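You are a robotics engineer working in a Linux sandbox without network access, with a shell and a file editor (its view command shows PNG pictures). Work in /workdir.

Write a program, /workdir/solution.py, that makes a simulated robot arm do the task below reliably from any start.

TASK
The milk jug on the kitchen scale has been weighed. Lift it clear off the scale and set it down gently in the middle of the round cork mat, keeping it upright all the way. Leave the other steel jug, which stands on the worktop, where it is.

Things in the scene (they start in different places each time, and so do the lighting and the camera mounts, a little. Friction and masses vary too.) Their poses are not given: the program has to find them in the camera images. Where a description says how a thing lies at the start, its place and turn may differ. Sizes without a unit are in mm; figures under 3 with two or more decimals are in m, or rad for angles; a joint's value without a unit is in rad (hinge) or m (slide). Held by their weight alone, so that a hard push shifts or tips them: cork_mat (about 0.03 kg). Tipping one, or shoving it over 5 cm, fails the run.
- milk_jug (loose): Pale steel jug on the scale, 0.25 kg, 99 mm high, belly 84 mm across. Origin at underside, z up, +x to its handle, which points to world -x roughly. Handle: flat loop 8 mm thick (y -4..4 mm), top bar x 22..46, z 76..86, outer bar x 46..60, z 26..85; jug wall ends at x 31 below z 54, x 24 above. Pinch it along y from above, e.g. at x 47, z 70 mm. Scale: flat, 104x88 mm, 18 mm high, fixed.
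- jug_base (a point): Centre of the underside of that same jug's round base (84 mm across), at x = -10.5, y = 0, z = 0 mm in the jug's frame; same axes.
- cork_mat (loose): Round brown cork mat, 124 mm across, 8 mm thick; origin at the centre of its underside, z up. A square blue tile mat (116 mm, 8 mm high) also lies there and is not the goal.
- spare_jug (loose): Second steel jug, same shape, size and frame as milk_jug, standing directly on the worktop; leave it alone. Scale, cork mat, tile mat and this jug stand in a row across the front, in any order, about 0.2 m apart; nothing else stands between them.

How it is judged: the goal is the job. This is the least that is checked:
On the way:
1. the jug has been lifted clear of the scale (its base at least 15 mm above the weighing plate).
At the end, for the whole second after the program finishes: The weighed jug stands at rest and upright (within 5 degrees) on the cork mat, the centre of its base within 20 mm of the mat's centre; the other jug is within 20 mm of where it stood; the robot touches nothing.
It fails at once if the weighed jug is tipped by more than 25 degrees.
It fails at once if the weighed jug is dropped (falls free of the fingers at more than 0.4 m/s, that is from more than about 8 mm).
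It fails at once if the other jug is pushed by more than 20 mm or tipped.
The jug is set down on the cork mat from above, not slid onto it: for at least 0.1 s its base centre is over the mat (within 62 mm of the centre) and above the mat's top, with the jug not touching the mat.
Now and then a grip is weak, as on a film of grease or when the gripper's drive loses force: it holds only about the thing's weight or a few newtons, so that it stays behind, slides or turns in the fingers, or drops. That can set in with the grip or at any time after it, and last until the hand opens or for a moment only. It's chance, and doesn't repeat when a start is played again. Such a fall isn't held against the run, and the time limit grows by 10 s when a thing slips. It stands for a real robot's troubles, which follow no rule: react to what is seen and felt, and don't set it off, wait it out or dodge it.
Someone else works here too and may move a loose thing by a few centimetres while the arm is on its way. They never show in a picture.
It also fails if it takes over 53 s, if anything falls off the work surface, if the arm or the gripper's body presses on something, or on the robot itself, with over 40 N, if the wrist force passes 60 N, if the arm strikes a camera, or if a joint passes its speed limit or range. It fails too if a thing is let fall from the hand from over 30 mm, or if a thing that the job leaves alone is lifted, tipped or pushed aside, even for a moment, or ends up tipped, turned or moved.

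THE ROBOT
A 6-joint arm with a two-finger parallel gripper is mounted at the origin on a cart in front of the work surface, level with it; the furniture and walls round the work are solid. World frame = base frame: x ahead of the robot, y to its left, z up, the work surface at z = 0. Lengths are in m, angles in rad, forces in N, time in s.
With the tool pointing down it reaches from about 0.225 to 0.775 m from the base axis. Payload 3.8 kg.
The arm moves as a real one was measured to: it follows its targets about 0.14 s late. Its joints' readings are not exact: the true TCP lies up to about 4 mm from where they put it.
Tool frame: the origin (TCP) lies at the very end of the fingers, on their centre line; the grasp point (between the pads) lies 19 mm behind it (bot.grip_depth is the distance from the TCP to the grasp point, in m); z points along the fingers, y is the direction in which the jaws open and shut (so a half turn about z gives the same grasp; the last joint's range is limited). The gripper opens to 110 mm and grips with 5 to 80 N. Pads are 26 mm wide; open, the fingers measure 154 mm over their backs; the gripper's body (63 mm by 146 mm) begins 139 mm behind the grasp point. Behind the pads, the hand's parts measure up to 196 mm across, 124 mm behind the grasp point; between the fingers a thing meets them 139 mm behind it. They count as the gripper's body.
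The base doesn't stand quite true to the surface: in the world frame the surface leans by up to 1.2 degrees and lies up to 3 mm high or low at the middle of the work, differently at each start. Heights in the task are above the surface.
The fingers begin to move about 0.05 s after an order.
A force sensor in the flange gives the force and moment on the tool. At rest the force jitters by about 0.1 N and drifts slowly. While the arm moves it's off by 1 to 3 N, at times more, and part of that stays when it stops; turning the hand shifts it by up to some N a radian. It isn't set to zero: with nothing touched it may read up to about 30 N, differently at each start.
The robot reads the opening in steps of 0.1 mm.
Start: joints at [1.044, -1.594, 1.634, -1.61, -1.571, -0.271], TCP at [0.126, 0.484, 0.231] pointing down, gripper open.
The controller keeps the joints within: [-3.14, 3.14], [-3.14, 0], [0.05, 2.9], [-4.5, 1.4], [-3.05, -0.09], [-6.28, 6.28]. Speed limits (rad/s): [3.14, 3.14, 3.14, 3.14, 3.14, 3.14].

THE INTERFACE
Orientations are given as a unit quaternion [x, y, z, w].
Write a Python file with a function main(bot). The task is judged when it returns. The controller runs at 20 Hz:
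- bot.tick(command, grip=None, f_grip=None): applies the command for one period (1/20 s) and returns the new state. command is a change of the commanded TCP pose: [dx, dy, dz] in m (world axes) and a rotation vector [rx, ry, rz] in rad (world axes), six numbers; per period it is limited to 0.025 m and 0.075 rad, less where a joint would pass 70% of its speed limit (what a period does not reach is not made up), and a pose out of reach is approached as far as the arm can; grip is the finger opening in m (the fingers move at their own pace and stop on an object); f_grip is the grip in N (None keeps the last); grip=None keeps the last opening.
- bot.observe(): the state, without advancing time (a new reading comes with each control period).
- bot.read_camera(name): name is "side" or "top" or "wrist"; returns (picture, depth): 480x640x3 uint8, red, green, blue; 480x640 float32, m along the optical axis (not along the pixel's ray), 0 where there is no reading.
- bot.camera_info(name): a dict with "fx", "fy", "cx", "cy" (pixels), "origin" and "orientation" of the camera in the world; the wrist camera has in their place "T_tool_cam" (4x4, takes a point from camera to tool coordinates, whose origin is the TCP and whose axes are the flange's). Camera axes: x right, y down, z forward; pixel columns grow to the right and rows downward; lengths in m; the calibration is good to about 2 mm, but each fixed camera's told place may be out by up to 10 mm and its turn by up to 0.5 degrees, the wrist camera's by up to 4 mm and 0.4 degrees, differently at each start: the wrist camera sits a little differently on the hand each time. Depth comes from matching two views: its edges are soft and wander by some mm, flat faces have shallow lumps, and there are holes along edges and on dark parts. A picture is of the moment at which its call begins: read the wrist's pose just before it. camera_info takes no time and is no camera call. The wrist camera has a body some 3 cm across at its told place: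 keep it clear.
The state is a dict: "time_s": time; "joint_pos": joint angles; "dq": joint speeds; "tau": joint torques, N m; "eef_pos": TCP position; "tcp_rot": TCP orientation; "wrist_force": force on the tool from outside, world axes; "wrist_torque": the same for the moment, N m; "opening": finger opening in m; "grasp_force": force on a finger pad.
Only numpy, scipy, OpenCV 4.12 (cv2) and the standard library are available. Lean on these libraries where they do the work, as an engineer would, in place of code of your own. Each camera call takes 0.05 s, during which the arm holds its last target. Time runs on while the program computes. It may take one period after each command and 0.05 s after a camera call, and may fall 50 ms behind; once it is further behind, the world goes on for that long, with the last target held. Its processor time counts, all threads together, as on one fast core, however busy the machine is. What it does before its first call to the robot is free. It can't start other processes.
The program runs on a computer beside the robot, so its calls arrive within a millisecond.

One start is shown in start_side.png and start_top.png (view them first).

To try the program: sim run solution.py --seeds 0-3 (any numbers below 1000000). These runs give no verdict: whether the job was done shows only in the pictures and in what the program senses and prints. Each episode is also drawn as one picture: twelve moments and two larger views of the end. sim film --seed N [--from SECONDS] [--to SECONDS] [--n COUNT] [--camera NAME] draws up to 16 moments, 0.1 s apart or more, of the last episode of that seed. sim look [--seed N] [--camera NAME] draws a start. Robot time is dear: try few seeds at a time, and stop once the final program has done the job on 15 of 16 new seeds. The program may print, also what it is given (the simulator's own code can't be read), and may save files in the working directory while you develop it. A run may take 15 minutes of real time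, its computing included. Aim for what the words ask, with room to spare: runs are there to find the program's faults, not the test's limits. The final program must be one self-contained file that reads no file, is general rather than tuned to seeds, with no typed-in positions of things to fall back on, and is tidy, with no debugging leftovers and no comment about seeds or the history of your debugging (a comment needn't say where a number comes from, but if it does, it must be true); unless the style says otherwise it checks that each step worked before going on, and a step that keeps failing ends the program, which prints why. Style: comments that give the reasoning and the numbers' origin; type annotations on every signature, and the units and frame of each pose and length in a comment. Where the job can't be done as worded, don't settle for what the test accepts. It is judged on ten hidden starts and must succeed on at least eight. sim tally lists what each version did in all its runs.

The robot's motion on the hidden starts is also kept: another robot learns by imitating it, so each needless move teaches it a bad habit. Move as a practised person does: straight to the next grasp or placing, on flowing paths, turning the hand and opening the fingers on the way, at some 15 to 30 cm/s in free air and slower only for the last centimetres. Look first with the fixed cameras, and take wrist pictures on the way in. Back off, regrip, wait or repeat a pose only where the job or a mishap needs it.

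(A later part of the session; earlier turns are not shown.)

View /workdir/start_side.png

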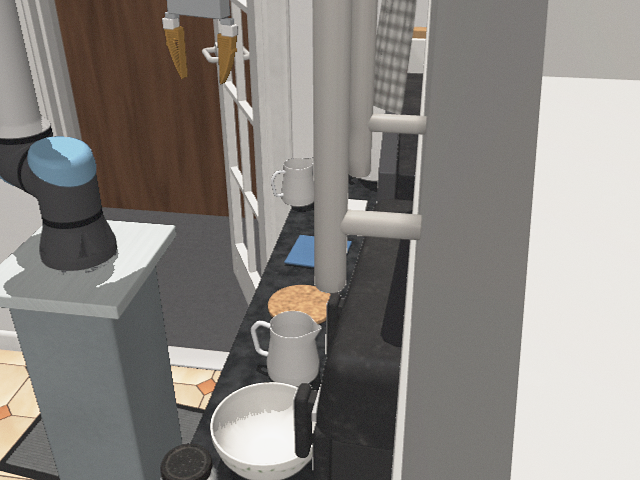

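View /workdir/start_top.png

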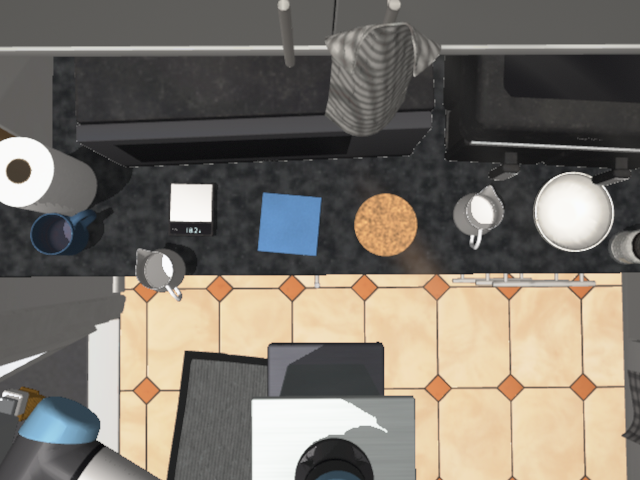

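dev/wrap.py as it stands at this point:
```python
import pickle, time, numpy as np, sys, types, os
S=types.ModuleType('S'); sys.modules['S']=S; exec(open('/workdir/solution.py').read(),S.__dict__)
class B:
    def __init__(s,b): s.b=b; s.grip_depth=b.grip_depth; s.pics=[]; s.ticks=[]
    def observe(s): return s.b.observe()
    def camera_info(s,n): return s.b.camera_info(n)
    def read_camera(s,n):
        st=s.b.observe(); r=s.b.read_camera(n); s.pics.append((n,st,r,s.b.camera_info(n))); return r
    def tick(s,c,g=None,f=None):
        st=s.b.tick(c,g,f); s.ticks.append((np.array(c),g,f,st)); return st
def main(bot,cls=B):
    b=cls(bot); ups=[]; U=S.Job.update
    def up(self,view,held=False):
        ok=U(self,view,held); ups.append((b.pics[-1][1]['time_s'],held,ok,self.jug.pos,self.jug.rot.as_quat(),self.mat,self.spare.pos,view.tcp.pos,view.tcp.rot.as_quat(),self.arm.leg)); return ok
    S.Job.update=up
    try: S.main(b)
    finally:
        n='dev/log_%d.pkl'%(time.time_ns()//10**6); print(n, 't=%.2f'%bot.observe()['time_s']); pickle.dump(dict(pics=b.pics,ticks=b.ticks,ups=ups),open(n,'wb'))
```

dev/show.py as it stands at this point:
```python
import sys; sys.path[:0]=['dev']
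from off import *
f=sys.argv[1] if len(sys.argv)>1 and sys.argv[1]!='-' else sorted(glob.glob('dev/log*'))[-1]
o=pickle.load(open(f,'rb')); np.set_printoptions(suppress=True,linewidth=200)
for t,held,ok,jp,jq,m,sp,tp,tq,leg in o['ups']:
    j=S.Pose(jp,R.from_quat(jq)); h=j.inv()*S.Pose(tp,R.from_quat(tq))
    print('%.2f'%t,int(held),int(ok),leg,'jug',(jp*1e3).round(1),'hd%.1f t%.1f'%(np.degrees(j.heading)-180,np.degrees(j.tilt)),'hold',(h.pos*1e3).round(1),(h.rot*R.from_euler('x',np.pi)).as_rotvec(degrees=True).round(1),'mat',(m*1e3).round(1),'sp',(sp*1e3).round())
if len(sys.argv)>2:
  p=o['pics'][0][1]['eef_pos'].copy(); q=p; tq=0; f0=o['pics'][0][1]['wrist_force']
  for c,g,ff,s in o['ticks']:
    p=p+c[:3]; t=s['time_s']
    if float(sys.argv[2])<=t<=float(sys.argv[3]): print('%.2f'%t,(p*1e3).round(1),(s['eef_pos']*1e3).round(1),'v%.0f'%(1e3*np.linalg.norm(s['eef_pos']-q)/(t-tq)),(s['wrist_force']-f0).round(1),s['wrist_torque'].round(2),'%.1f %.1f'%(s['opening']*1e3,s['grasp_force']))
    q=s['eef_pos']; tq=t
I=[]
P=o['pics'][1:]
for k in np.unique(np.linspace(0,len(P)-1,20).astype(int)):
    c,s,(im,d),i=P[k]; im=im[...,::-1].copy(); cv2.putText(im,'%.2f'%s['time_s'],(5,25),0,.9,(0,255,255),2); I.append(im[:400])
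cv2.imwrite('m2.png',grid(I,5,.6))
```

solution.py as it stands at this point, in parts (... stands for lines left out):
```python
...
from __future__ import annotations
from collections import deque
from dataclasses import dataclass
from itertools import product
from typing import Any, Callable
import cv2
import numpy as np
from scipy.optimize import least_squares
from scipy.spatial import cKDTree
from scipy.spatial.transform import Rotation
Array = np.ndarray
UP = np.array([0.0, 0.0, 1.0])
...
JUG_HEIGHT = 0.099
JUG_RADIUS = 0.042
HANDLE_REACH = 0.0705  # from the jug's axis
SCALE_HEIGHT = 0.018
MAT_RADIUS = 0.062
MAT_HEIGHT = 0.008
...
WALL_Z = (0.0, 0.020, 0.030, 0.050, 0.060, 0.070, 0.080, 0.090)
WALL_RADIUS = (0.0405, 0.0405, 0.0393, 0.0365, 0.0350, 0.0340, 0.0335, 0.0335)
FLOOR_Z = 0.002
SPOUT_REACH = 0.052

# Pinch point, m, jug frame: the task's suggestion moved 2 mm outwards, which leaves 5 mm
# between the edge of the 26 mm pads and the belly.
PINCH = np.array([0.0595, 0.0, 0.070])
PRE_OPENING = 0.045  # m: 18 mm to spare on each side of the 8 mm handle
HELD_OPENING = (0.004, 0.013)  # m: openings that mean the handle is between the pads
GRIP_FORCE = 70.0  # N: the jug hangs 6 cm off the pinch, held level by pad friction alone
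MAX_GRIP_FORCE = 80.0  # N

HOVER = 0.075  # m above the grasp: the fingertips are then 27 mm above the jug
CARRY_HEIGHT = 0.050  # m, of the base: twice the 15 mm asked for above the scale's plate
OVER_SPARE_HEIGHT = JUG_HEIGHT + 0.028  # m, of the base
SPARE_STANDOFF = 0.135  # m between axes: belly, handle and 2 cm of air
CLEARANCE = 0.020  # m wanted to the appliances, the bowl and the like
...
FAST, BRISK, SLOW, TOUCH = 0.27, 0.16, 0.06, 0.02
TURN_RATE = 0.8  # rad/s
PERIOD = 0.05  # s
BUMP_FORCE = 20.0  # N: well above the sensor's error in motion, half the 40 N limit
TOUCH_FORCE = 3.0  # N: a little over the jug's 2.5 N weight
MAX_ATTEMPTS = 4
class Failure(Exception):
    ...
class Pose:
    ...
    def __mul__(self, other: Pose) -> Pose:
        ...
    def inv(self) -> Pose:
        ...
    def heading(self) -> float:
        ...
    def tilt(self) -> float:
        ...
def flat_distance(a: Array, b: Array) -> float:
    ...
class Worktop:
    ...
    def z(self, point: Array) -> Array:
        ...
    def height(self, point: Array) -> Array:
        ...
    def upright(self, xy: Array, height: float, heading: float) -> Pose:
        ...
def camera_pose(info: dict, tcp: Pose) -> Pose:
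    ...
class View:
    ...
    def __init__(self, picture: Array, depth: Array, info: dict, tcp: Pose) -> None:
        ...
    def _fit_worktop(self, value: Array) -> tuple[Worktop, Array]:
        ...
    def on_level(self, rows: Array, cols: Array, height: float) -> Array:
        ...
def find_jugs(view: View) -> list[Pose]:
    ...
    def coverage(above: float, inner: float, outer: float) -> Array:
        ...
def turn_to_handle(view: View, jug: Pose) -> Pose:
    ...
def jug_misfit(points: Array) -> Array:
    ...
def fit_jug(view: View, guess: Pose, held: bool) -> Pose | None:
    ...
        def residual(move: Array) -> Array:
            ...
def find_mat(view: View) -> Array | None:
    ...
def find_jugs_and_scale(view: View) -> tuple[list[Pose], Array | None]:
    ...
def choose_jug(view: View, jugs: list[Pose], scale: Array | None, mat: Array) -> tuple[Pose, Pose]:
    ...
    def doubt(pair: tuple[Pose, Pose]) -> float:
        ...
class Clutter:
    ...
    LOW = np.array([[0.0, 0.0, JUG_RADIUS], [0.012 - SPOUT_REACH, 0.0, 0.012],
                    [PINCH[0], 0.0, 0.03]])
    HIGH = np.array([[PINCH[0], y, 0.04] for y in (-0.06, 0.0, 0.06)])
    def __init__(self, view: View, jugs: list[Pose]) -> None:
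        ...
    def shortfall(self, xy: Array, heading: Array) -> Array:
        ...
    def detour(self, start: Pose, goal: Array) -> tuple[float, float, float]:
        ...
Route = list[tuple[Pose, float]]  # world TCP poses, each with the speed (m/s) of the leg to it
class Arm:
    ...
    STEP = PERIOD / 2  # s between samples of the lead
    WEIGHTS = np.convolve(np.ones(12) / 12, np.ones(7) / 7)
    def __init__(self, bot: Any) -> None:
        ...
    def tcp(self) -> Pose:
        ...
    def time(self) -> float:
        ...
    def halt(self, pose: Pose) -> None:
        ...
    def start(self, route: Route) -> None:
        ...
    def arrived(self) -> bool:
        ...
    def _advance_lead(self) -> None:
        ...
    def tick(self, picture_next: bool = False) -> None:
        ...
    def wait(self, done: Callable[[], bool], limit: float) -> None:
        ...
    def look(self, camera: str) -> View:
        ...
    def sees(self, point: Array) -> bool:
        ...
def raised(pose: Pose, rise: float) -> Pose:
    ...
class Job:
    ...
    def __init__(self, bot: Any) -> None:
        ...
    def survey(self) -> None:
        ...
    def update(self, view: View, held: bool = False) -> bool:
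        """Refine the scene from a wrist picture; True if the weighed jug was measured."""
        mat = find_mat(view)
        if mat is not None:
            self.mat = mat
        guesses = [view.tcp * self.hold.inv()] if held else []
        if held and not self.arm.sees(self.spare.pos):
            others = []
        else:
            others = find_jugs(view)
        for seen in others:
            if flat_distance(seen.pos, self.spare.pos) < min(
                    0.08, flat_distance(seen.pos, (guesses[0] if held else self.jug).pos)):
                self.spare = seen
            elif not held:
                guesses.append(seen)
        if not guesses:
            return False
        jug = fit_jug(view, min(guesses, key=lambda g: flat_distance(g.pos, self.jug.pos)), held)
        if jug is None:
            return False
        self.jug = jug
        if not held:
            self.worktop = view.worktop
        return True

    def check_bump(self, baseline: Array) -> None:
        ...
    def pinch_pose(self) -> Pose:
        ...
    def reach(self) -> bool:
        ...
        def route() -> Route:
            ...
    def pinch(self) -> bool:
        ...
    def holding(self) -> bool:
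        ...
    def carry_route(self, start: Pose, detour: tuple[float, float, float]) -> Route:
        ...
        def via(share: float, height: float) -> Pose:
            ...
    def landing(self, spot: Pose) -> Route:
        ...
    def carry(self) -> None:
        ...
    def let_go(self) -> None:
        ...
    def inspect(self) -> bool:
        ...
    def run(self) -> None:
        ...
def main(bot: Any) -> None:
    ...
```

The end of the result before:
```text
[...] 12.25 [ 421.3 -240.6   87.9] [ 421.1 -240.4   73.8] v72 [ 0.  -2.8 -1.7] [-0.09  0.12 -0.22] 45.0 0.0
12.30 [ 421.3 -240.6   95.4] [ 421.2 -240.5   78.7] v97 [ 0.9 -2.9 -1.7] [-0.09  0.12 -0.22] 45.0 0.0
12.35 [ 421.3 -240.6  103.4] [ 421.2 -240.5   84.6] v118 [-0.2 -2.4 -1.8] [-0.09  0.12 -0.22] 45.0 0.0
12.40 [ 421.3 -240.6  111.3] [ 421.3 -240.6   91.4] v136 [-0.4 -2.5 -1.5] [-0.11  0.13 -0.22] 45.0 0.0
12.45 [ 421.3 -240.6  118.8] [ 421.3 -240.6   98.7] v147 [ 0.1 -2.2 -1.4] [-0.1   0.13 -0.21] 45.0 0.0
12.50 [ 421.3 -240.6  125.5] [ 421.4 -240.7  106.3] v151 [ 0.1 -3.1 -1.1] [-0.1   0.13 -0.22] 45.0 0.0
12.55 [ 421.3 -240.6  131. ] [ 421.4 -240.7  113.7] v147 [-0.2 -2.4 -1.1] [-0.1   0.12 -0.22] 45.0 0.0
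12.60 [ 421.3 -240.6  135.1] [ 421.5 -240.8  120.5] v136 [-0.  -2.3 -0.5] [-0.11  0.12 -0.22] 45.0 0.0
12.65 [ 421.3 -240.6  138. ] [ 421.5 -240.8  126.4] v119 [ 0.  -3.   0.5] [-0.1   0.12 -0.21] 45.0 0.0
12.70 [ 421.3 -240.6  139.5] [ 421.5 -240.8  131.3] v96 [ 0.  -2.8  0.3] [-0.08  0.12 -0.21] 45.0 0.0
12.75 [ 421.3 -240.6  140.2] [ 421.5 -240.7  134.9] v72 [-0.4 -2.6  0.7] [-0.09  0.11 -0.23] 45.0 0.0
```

```bash
cd /workdir; python3 - <<'E'
s=open('solution.py').read()
s=s.replace("HELD_OPENING = (0.004, 0.013)  # m: openings that mean the handle is between the pads","HELD_OPENING = (0.0015, 0.012)  # m: the 8 mm handle reads about 3.7 mm, as the pads give")
s=s.replace('''        if not guesses:
            return False
        jug = fit_jug(view, min(guesses, key=lambda g: flat_distance(g.pos, self.jug.pos)), held)
''','''        # A slanting view may show no ring; the fit then starts from the last known pose.
        guess = min(guesses, key=lambda g: flat_distance(g.pos, self.jug.pos), default=self.jug)
        jug = fit_jug(view, guess, held)
''')
open('solution.py','w').write(s)
E
sim run dev/wrap.py --seeds 31; python3 dev/show.py - 4.1 60
```

View /workdir/m2.png

```text
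seed 31: ran (9.12 s, 0.12 s of it while the program computed)
  peaks (forces smoothed over 0.04 s; joint_speed as a share of its limit): {'wrist_N': 11.36, 'joint_speed': 0.34}; upsets: ['cork_mat was moved 18 mm at 2.5 s']
  printed:
    The jug stands 2 mm from the mat's centre, tilted 1.7 deg.
    Done.
    dev/log_1799223920301.pkl t=7.75
seed 31 drawn, picture: /workdir/pics/film_17_31.png
1 run
2.55 0 1 0 jug [ 479.5 -255.5   18.6] hd-18.5 t1.4 hold [ 171.3 -151.4  150.4] [ 0.   0.3 27.1] mat [527.8 -24.2   6.6] sp [536. 305.   9.]
2.80 0 1 0 jug [ 480.4 -254.9   15.1] hd-17.7 t1.5 hold [ 125.6 -101.5  148.5] [-0.3  0.1 18.6] mat [528.1 -23.7   6.4] sp [536. 305.   9.]
3.05 0 1 1 jug [ 480.1 -254.7   14.8] hd-18.4 t1.4 hold [ 88.1 -47.9 138.9] [-0.   0.2  9.8] mat [528.2 -23.5   6.3] sp [536. 305.   9.]
3.30 0 1 2 jug [ 481.1 -253.4   14.8] hd-17.7 t2.0 hold [ 62.8  -8.9 118.1] [ 0.9 -0.2  1.5] mat [528.2 -23.1   6.3] sp [536. 305.   9.]
3.55 0 1 2 jug [ 480.3 -254.3   15. ] hd-18.4 t1.2 hold [58.6  0.3 87.3] [0.  0.  0.5] mat [528.3 -23.1   6.6] sp [536. 305.   9.]
3.80 0 1 3 jug [ 480.5 -254.1   15.2] hd-18.1 t1.3 hold [59.4 -0.3 61.9] [ 0.3  0.  -0.1] mat [528.  -24.3   6.8] sp [536. 305.   9.]
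4.25 1 1 3 jug [ 480.  -257.1   15.4] hd-17.3 t1.1 hold [59.9 -3.7 51. ] [-0.3 -0.1 -0.9] mat [528.  -24.7   7. ] sp [536. 305.   9.]
4.60 1 1 4 jug [ 479.4 -256.6   17.9] hd-17.0 t0.9 hold [59.6 -3.8 51.2] [-0.3  0.1 -1.2] mat [528.1 -24.4   7. ] sp [536. 305.   9.]
4.75 1 1 4 jug [ 479.1 -256.3   25.5] hd-16.7 t0.6 hold [59.5 -4.4 50.9] [-0.4  0.3 -1.5] mat [528.1 -24.1   7. ] sp [536. 305.   9.]
4.90 1 1 4 jug [ 479.9 -251.    36.7] hd-19.9 t0.8 hold [59.6 -2.2 51.1] [-0.8  0.2  1.1] mat [528.3 -23.1   6.9] sp [536. 305.   9.]
5.05 1 1 4 jug [ 482.7 -230.4   44.5] hd-19.7 t0.7 hold [59.5 -4.8 51. ] [-0.9  0.2 -1. ] mat [527.8 -22.9   6.9] sp [536. 305.   9.]
5.20 1 1 4 jug [ 487.  -196.7   46.8] hd-23.2 t0.4 hold [59.5 -3.9 50.7] [-0.8  0.5 -0.3] mat [527.1 -22.8   7. ] sp [536. 305.   9.]
5.45 1 1 4 jug [ 495.6 -133.6   47.4] hd-27.9 t0.9 hold [59.6 -3.5 50.8] [-0.4  0.4 -0.6] mat [525.9 -22.7   7.2] sp [536. 305.   9.]
5.70 1 1 5 jug [502.8 -71.9  47.6] hd-32.4 t1.1 hold [59.5 -4.1 50.9] [-0.5  0.4 -1.3] mat [525.1 -22.6   7.4] sp [536. 305.   9.]
5.95 1 1 7 jug [513.2 -29.9  38. ] hd-36.0 t1.1 hold [59.5 -4.2 50.9] [-0.5  0.4 -1.3] mat [524.4 -22.5   7.5] sp [536. 305.   9.]
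7.70 0 1 1 jug [525.7 -23.1   6.9] hd-39.6 t1.7 hold [ 58.7  -4.2 152.3] [-0.1  0.1  1.1] mat [523.3 -22.5   7. ] sp [536. 305.   9.]
4.10 [ 422.9 -235.7   65.2] [ 422.8 -235.6   65.7] v12 [ 0.5 -3.4 -0.2] [-0.11  0.11 -0.21] 35.8 0.0
4.15 [ 422.9 -235.7   65.2] [ 422.9 -235.6   65.4] v6 [ 0.1 -2.8  0.2] [-0.1   0.11 -0.22] 19.1 0.0
4.20 [ 422.9 -235.7   65.2] [ 422.9 -235.6   65.3] v3 [-0.7 -4.7  0.2] [-0.51  0.34 -0.21] 6.7 1.9
4.25 [ 423.  -235.7   65.2] [ 422.9 -235.6   65.2] v1 [ 0.1 -3.1  0.5] [-0.13  0.15 -0.24] 3.7 70.0
4.35 [ 423.  -235.7   65.6] [ 422.9 -235.7   65.3] v1 [ 0.2 -3.4  0.3] [-0.18  0.1  -0.25] 3.7 70.0
4.40 [ 423.  -235.7   66.2] [ 422.9 -235.7   65.3] v1 [ 0.4 -3.2 -0.6] [-0.17  0.03 -0.23] 3.7 70.0
4.45 [ 422.9 -235.7   67.4] [ 422.9 -235.6   65.5] v4 [ 0.5 -3.3 -1.7] [-0.1   0.11 -0.22] 3.7 70.0
4.50 [ 422.9 -235.7   69. ] [ 422.8 -235.6   66. ] v10 [-0.2 -2.8 -2.7] [-0.05  0.29 -0.21] 3.7 70.0
4.55 [ 422.9 -235.7   71.2] [ 422.7 -235.5   66.8] v17 [ 0.1 -2.9 -2.8] [-0.04  0.27 -0.22] 3.7 70.0
4.60 [ 422.9 -235.6   76.1] [ 422.7 -235.5   68.2] v28 [-0.6 -3.2 -3.9] [-0.05  0.26 -0.22] 3.7 70.0
4.70 [ 423.2 -234.3   82.2] [ 422.8 -235.5   73. ] v48 [ 0.8 -3.3 -2.8] [-0.13  0.2  -0.22] 3.7 70.0
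4.75 [ 423.9 -229.7   88.3] [ 422.8 -235.    75.8] v57 [-0.3 -3.7 -4.5] [-0.21  0.32 -0.22] 3.7 70.0
4.85 [ 425.4 -220.2   93.2] [ 423.5 -231.9   83.7] v85 [ 0.4 -3.9 -2.7] [-0.26  0.21 -0.21] 3.7 70.0
4.90 [ 427.7 -205.7   96.3] [ 424.  -228.4   87. ] v96 [-0.7 -5.3 -2.8] [-0.66  0.38 -0.26] 3.7 70.0
5.00 [ 430.5 -187.4   97.4] [ 426.4 -214.2   93.1] v156 [-0.3 -2.8 -2.7] [-0.08  0.23 -0.19] 3.7 70.0
5.05 [ 433.6 -167.6   97.6] [ 427.7 -205.6   94.8] v177 [-0.7 -6.5 -2.6] [-0.89  0.48 -0.29] 3.7 70.0
5.15 [ 436.7 -147.5   97.7] [ 431.7 -181.1   96.7] v249 [ 0.2 -3.2 -3.7] [ 0.16  0.21 -0.18] 3.7 70.0
5.20 [ 439.8 -127.5   97.8] [ 433.5 -169.6   97.1] v233 [-0.4 -7.2 -3.6] [-0.79  0.44 -0.31] 3.7 70.0
5.30 [ 442.9 -107.5   97.9] [ 437.8 -142.1   97.5] v278 [-0.6 -2.3 -3.3] [ 0.19  0.2  -0.18] 3.7 70.0
5.35 [444.9 -94.2  98. ] [ 439.6 -130.2   97.6] v241 [-1.  -5.9 -2.9] [-0.51  0.41 -0.3 ] 3.7 70.0
5.40 [446.9 -80.8  98.1] [ 441.8 -116.7   97.7] v273 [ 0.2 -3.8 -1.8] [ 0.11  0.19 -0.21] 3.7 70.0
5.45 [449.9 -60.8  98.1] [ 443.9 -102.9   97.7] v279 [-0.2 -4.9 -2.3] [-0.3   0.34 -0.26] 3.7 70.0
5.55 [452.9 -40.8  98.2] [448.1 -75.3  97.9] v280 [ 0.7 -1.7 -2.8] [ 0.27  0.16 -0.17] 3.7 70.0
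5.60 [454.7 -27.7  98.1] [449.8 -63.4  97.9] v240 [-1.7 -4.8 -2.5] [-0.53  0.47 -0.31] 3.7 70.0
5.65 [456.8 -15.6  97.5] [451.8 -50.1  97.9] v270 [ 0.3 -2.  -2.5] [ 0.14  0.18 -0.21] 3.7 70.0
5.70 [460.4  -0.7  95.1] [453.9 -36.8  97.8] v270 [-0.2 -4.1 -1.6] [-0.12  0.39 -0.26] 3.7 70.0
5.80 [465.    9.4  90.5] [458.2 -12.8  96.1] v244 [-0.1 -1.1 -1.5] [ 0.46  0.26 -0.16] 3.7 70.0
5.85 [468.4  13.4  86.3] [460.5  -4.5  94.5] v176 [-2.1 -3.3 -1.5] [-0.07  0.49 -0.29] 3.7 70.0
5.90 [471.7  15.4  81.5] [463.4   2.8  91.7] v167 [-1.9 -1.7 -2.3] [ 0.38  0.24 -0.21] 3.7 70.0
5.95 [475.7  16.4  74.5] [466.5   8.4  88.1] v146 [-1.9 -2.5 -2. ] [ 0.2   0.38 -0.25] 3.7 70.0
6.05 [478.2  16.5  68.7] [472.3  14.2  79.2] v122 [-0.  -2.6 -3.3] [ 0.17  0.26 -0.22] 3.7 70.0
6.10 [478.9  16.6  65.8] [474.5  15.4  75.4] v90 [ 0.1 -2.6 -2.9] [ 0.01  0.24 -0.24] 3.7 70.0
6.15 [479.2  16.6  63.5] [476.3  16.   71.5] v86 [ 0.1 -2.8 -3.2] [ 0.08  0.17 -0.22] 3.7 70.0
6.20 [479.2  16.6  61.8] [477.4  16.4  68.2] v72 [-0.1 -3.7 -3.1] [-0.02  0.23 -0.25] 3.7 70.0
6.25 [479.1  16.6  60.4] [478.1  16.5  65.4] v57 [ 0.1 -3.2 -2.8] [-0.    0.22 -0.24] 3.7 70.0
6.30 [479.   16.6  59.2] [478.5  16.6  63.2] v44 [-0.5 -3.8 -3. ] [-0.01  0.25 -0.24] 3.7 70.0
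6.35 [479.   16.6  58.2] [478.6  16.7  61.5] v34 [-0.4 -3.3 -3. ] [-0.01  0.27 -0.25] 3.7 70.0
6.40 [478.9  16.7  57.2] [478.7  16.7  60. ] v29 [-0.4 -3.1 -2.4] [-0.02  0.28 -0.24] 3.7 70.0
6.45 [478.8  16.7  56.2] [478.7  16.7  58.8] v25 [-0.7 -3.  -2.3] [-0.02  0.27 -0.24] 3.7 70.0
6.50 [478.8  16.7  55.3] [478.7  16.7  57.7] v22 [-2.5 -1.7  3.1] [ 0.35  0.71 -0.21] 3.7 70.0
6.55 [478.7  16.7  57.7] [479.   16.8  57.2] v12 [-4.7 -0.1 15.2] [ 0.68  1.28 -0.22] 3.7 70.1
6.60 [478.7  16.7  57.7] [478.9  16.7  57. ] v5 [-0.8 -3.2 -0.3] [-0.1   0.19 -0.23] 12.9 0.0
6.65 [478.7  16.7  57.7] [478.7  16.7  57.1] v5 [-0.5 -3.4  0.1] [-0.11  0.15 -0.23] 29.6 0.0
6.70 [478.7  16.7  57.9] [478.7  16.7  57.4] v5 [-0.7 -3.4  0.4] [-0.11  0.15 -0.24] 39.7 0.0
6.75 [478.7  16.7  58.7] [478.7  16.7  57.6] v4 [-0.6 -3.  -0.2] [-0.1   0.15 -0.24] 43.2 0.0
6.80 [478.7  16.7  60.4] [478.6  16.7  57.9] v6 [-0.4 -3.5 -0.5] [-0.11  0.15 -0.24] 44.4 0.0
6.85 [478.7  16.7  63.4] [478.6  16.8  58.7] v14 [-0.9 -3.4 -0.2] [-0.12  0.15 -0.25] 44.8 0.0
6.90 [478.7  16.7  67.7] [478.5  16.8  60.1] v29 [-0.4 -3.4 -1.3] [-0.1   0.15 -0.25] 44.9 0.0
6.95 [478.7  16.7  73.4] [478.5  16.8  62.5] v49 [-1.2 -3.6 -1. ] [-0.1   0.16 -0.26] 45.0 0.0
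7.00 [478.7  16.7  80.2] [478.5  16.8  66.2] v72 [-1.3 -2.8 -1.2] [-0.1   0.16 -0.24] 45.0 0.0
7.05 [478.7  16.7  87.8] [478.5  16.8  71. ] v97 [-0.6 -2.8 -1.9] [-0.12  0.16 -0.25] 45.0 0.0
7.10 [478.7  16.7  95.7] [478.6  16.8  76.9] v119 [-0.8 -3.2 -1.1] [-0.11  0.16 -0.24] 45.0 0.0
7.15 [478.7  16.7 103.7] [478.7  16.7  83.7] v136 [-0.9 -3.4 -1.3] [-0.11  0.16 -0.24] 45.0 0.0
7.20 [478.7  16.7 111.7] [478.7  16.7  91.1] v148 [-0.1 -3.2  0.4] [-0.11  0.15 -0.25] 45.0 0.0
7.25 [478.7  16.7 119.7] [478.8  16.7  98.8] v154 [-0.5 -2.9  0. ] [-0.11  0.15 -0.24] 45.0 0.0
7.30 [478.7  16.7 127.7] [478.8  16.7 106.7] v157 [-0.7 -3.6 -0.1] [-0.1   0.17 -0.25] 45.0 0.0
7.35 [478.7  16.7 135.6] [478.9  16.7 114.6] v159 [-0.7 -2.5  0. ] [-0.1   0.16 -0.23] 45.0 0.0
7.40 [478.7  16.7 142.9] [478.9  16.7 122.5] v159 [-0.3 -2.6 -0.1] [-0.11  0.16 -0.24] 45.0 0.0
7.45 [478.7  16.7 149.4] [478.9  16.7 130.3] v156 [-0.5 -2.7 -0. ] [-0.11  0.16 -0.25] 45.0 0.0
7.50 [478.7  16.7 154.7] [478.9  16.7 137.7] v148 [-0.6 -2.6 -0. ] [-0.11  0.15 -0.25] 45.0 0.0
7.55 [478.7  16.7 158.6] [478.9  16.7 144.5] v134 [-0.4 -2.8  0.1] [-0.11  0.15 -0.24] 45.0 0.0
7.60 [478.7  16.7 161.2] [478.9  16.7 150.2] v115 [-0.  -2.8  0.4] [-0.11  0.15 -0.24] 45.0 0.0
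7.65 [478.7  16.7 162.6] [478.9  16.7 154.8] v92 [ 0.2 -3.5  1. ] [-0.1   0.14 -0.23] 45.0 0.0
7.70 [478.7  16.7 163.1] [478.9  16.7 158.2] v68 [-0.7 -3.4 -0. ] [-0.1   0.14 -0.25] 45.0 0.0
```

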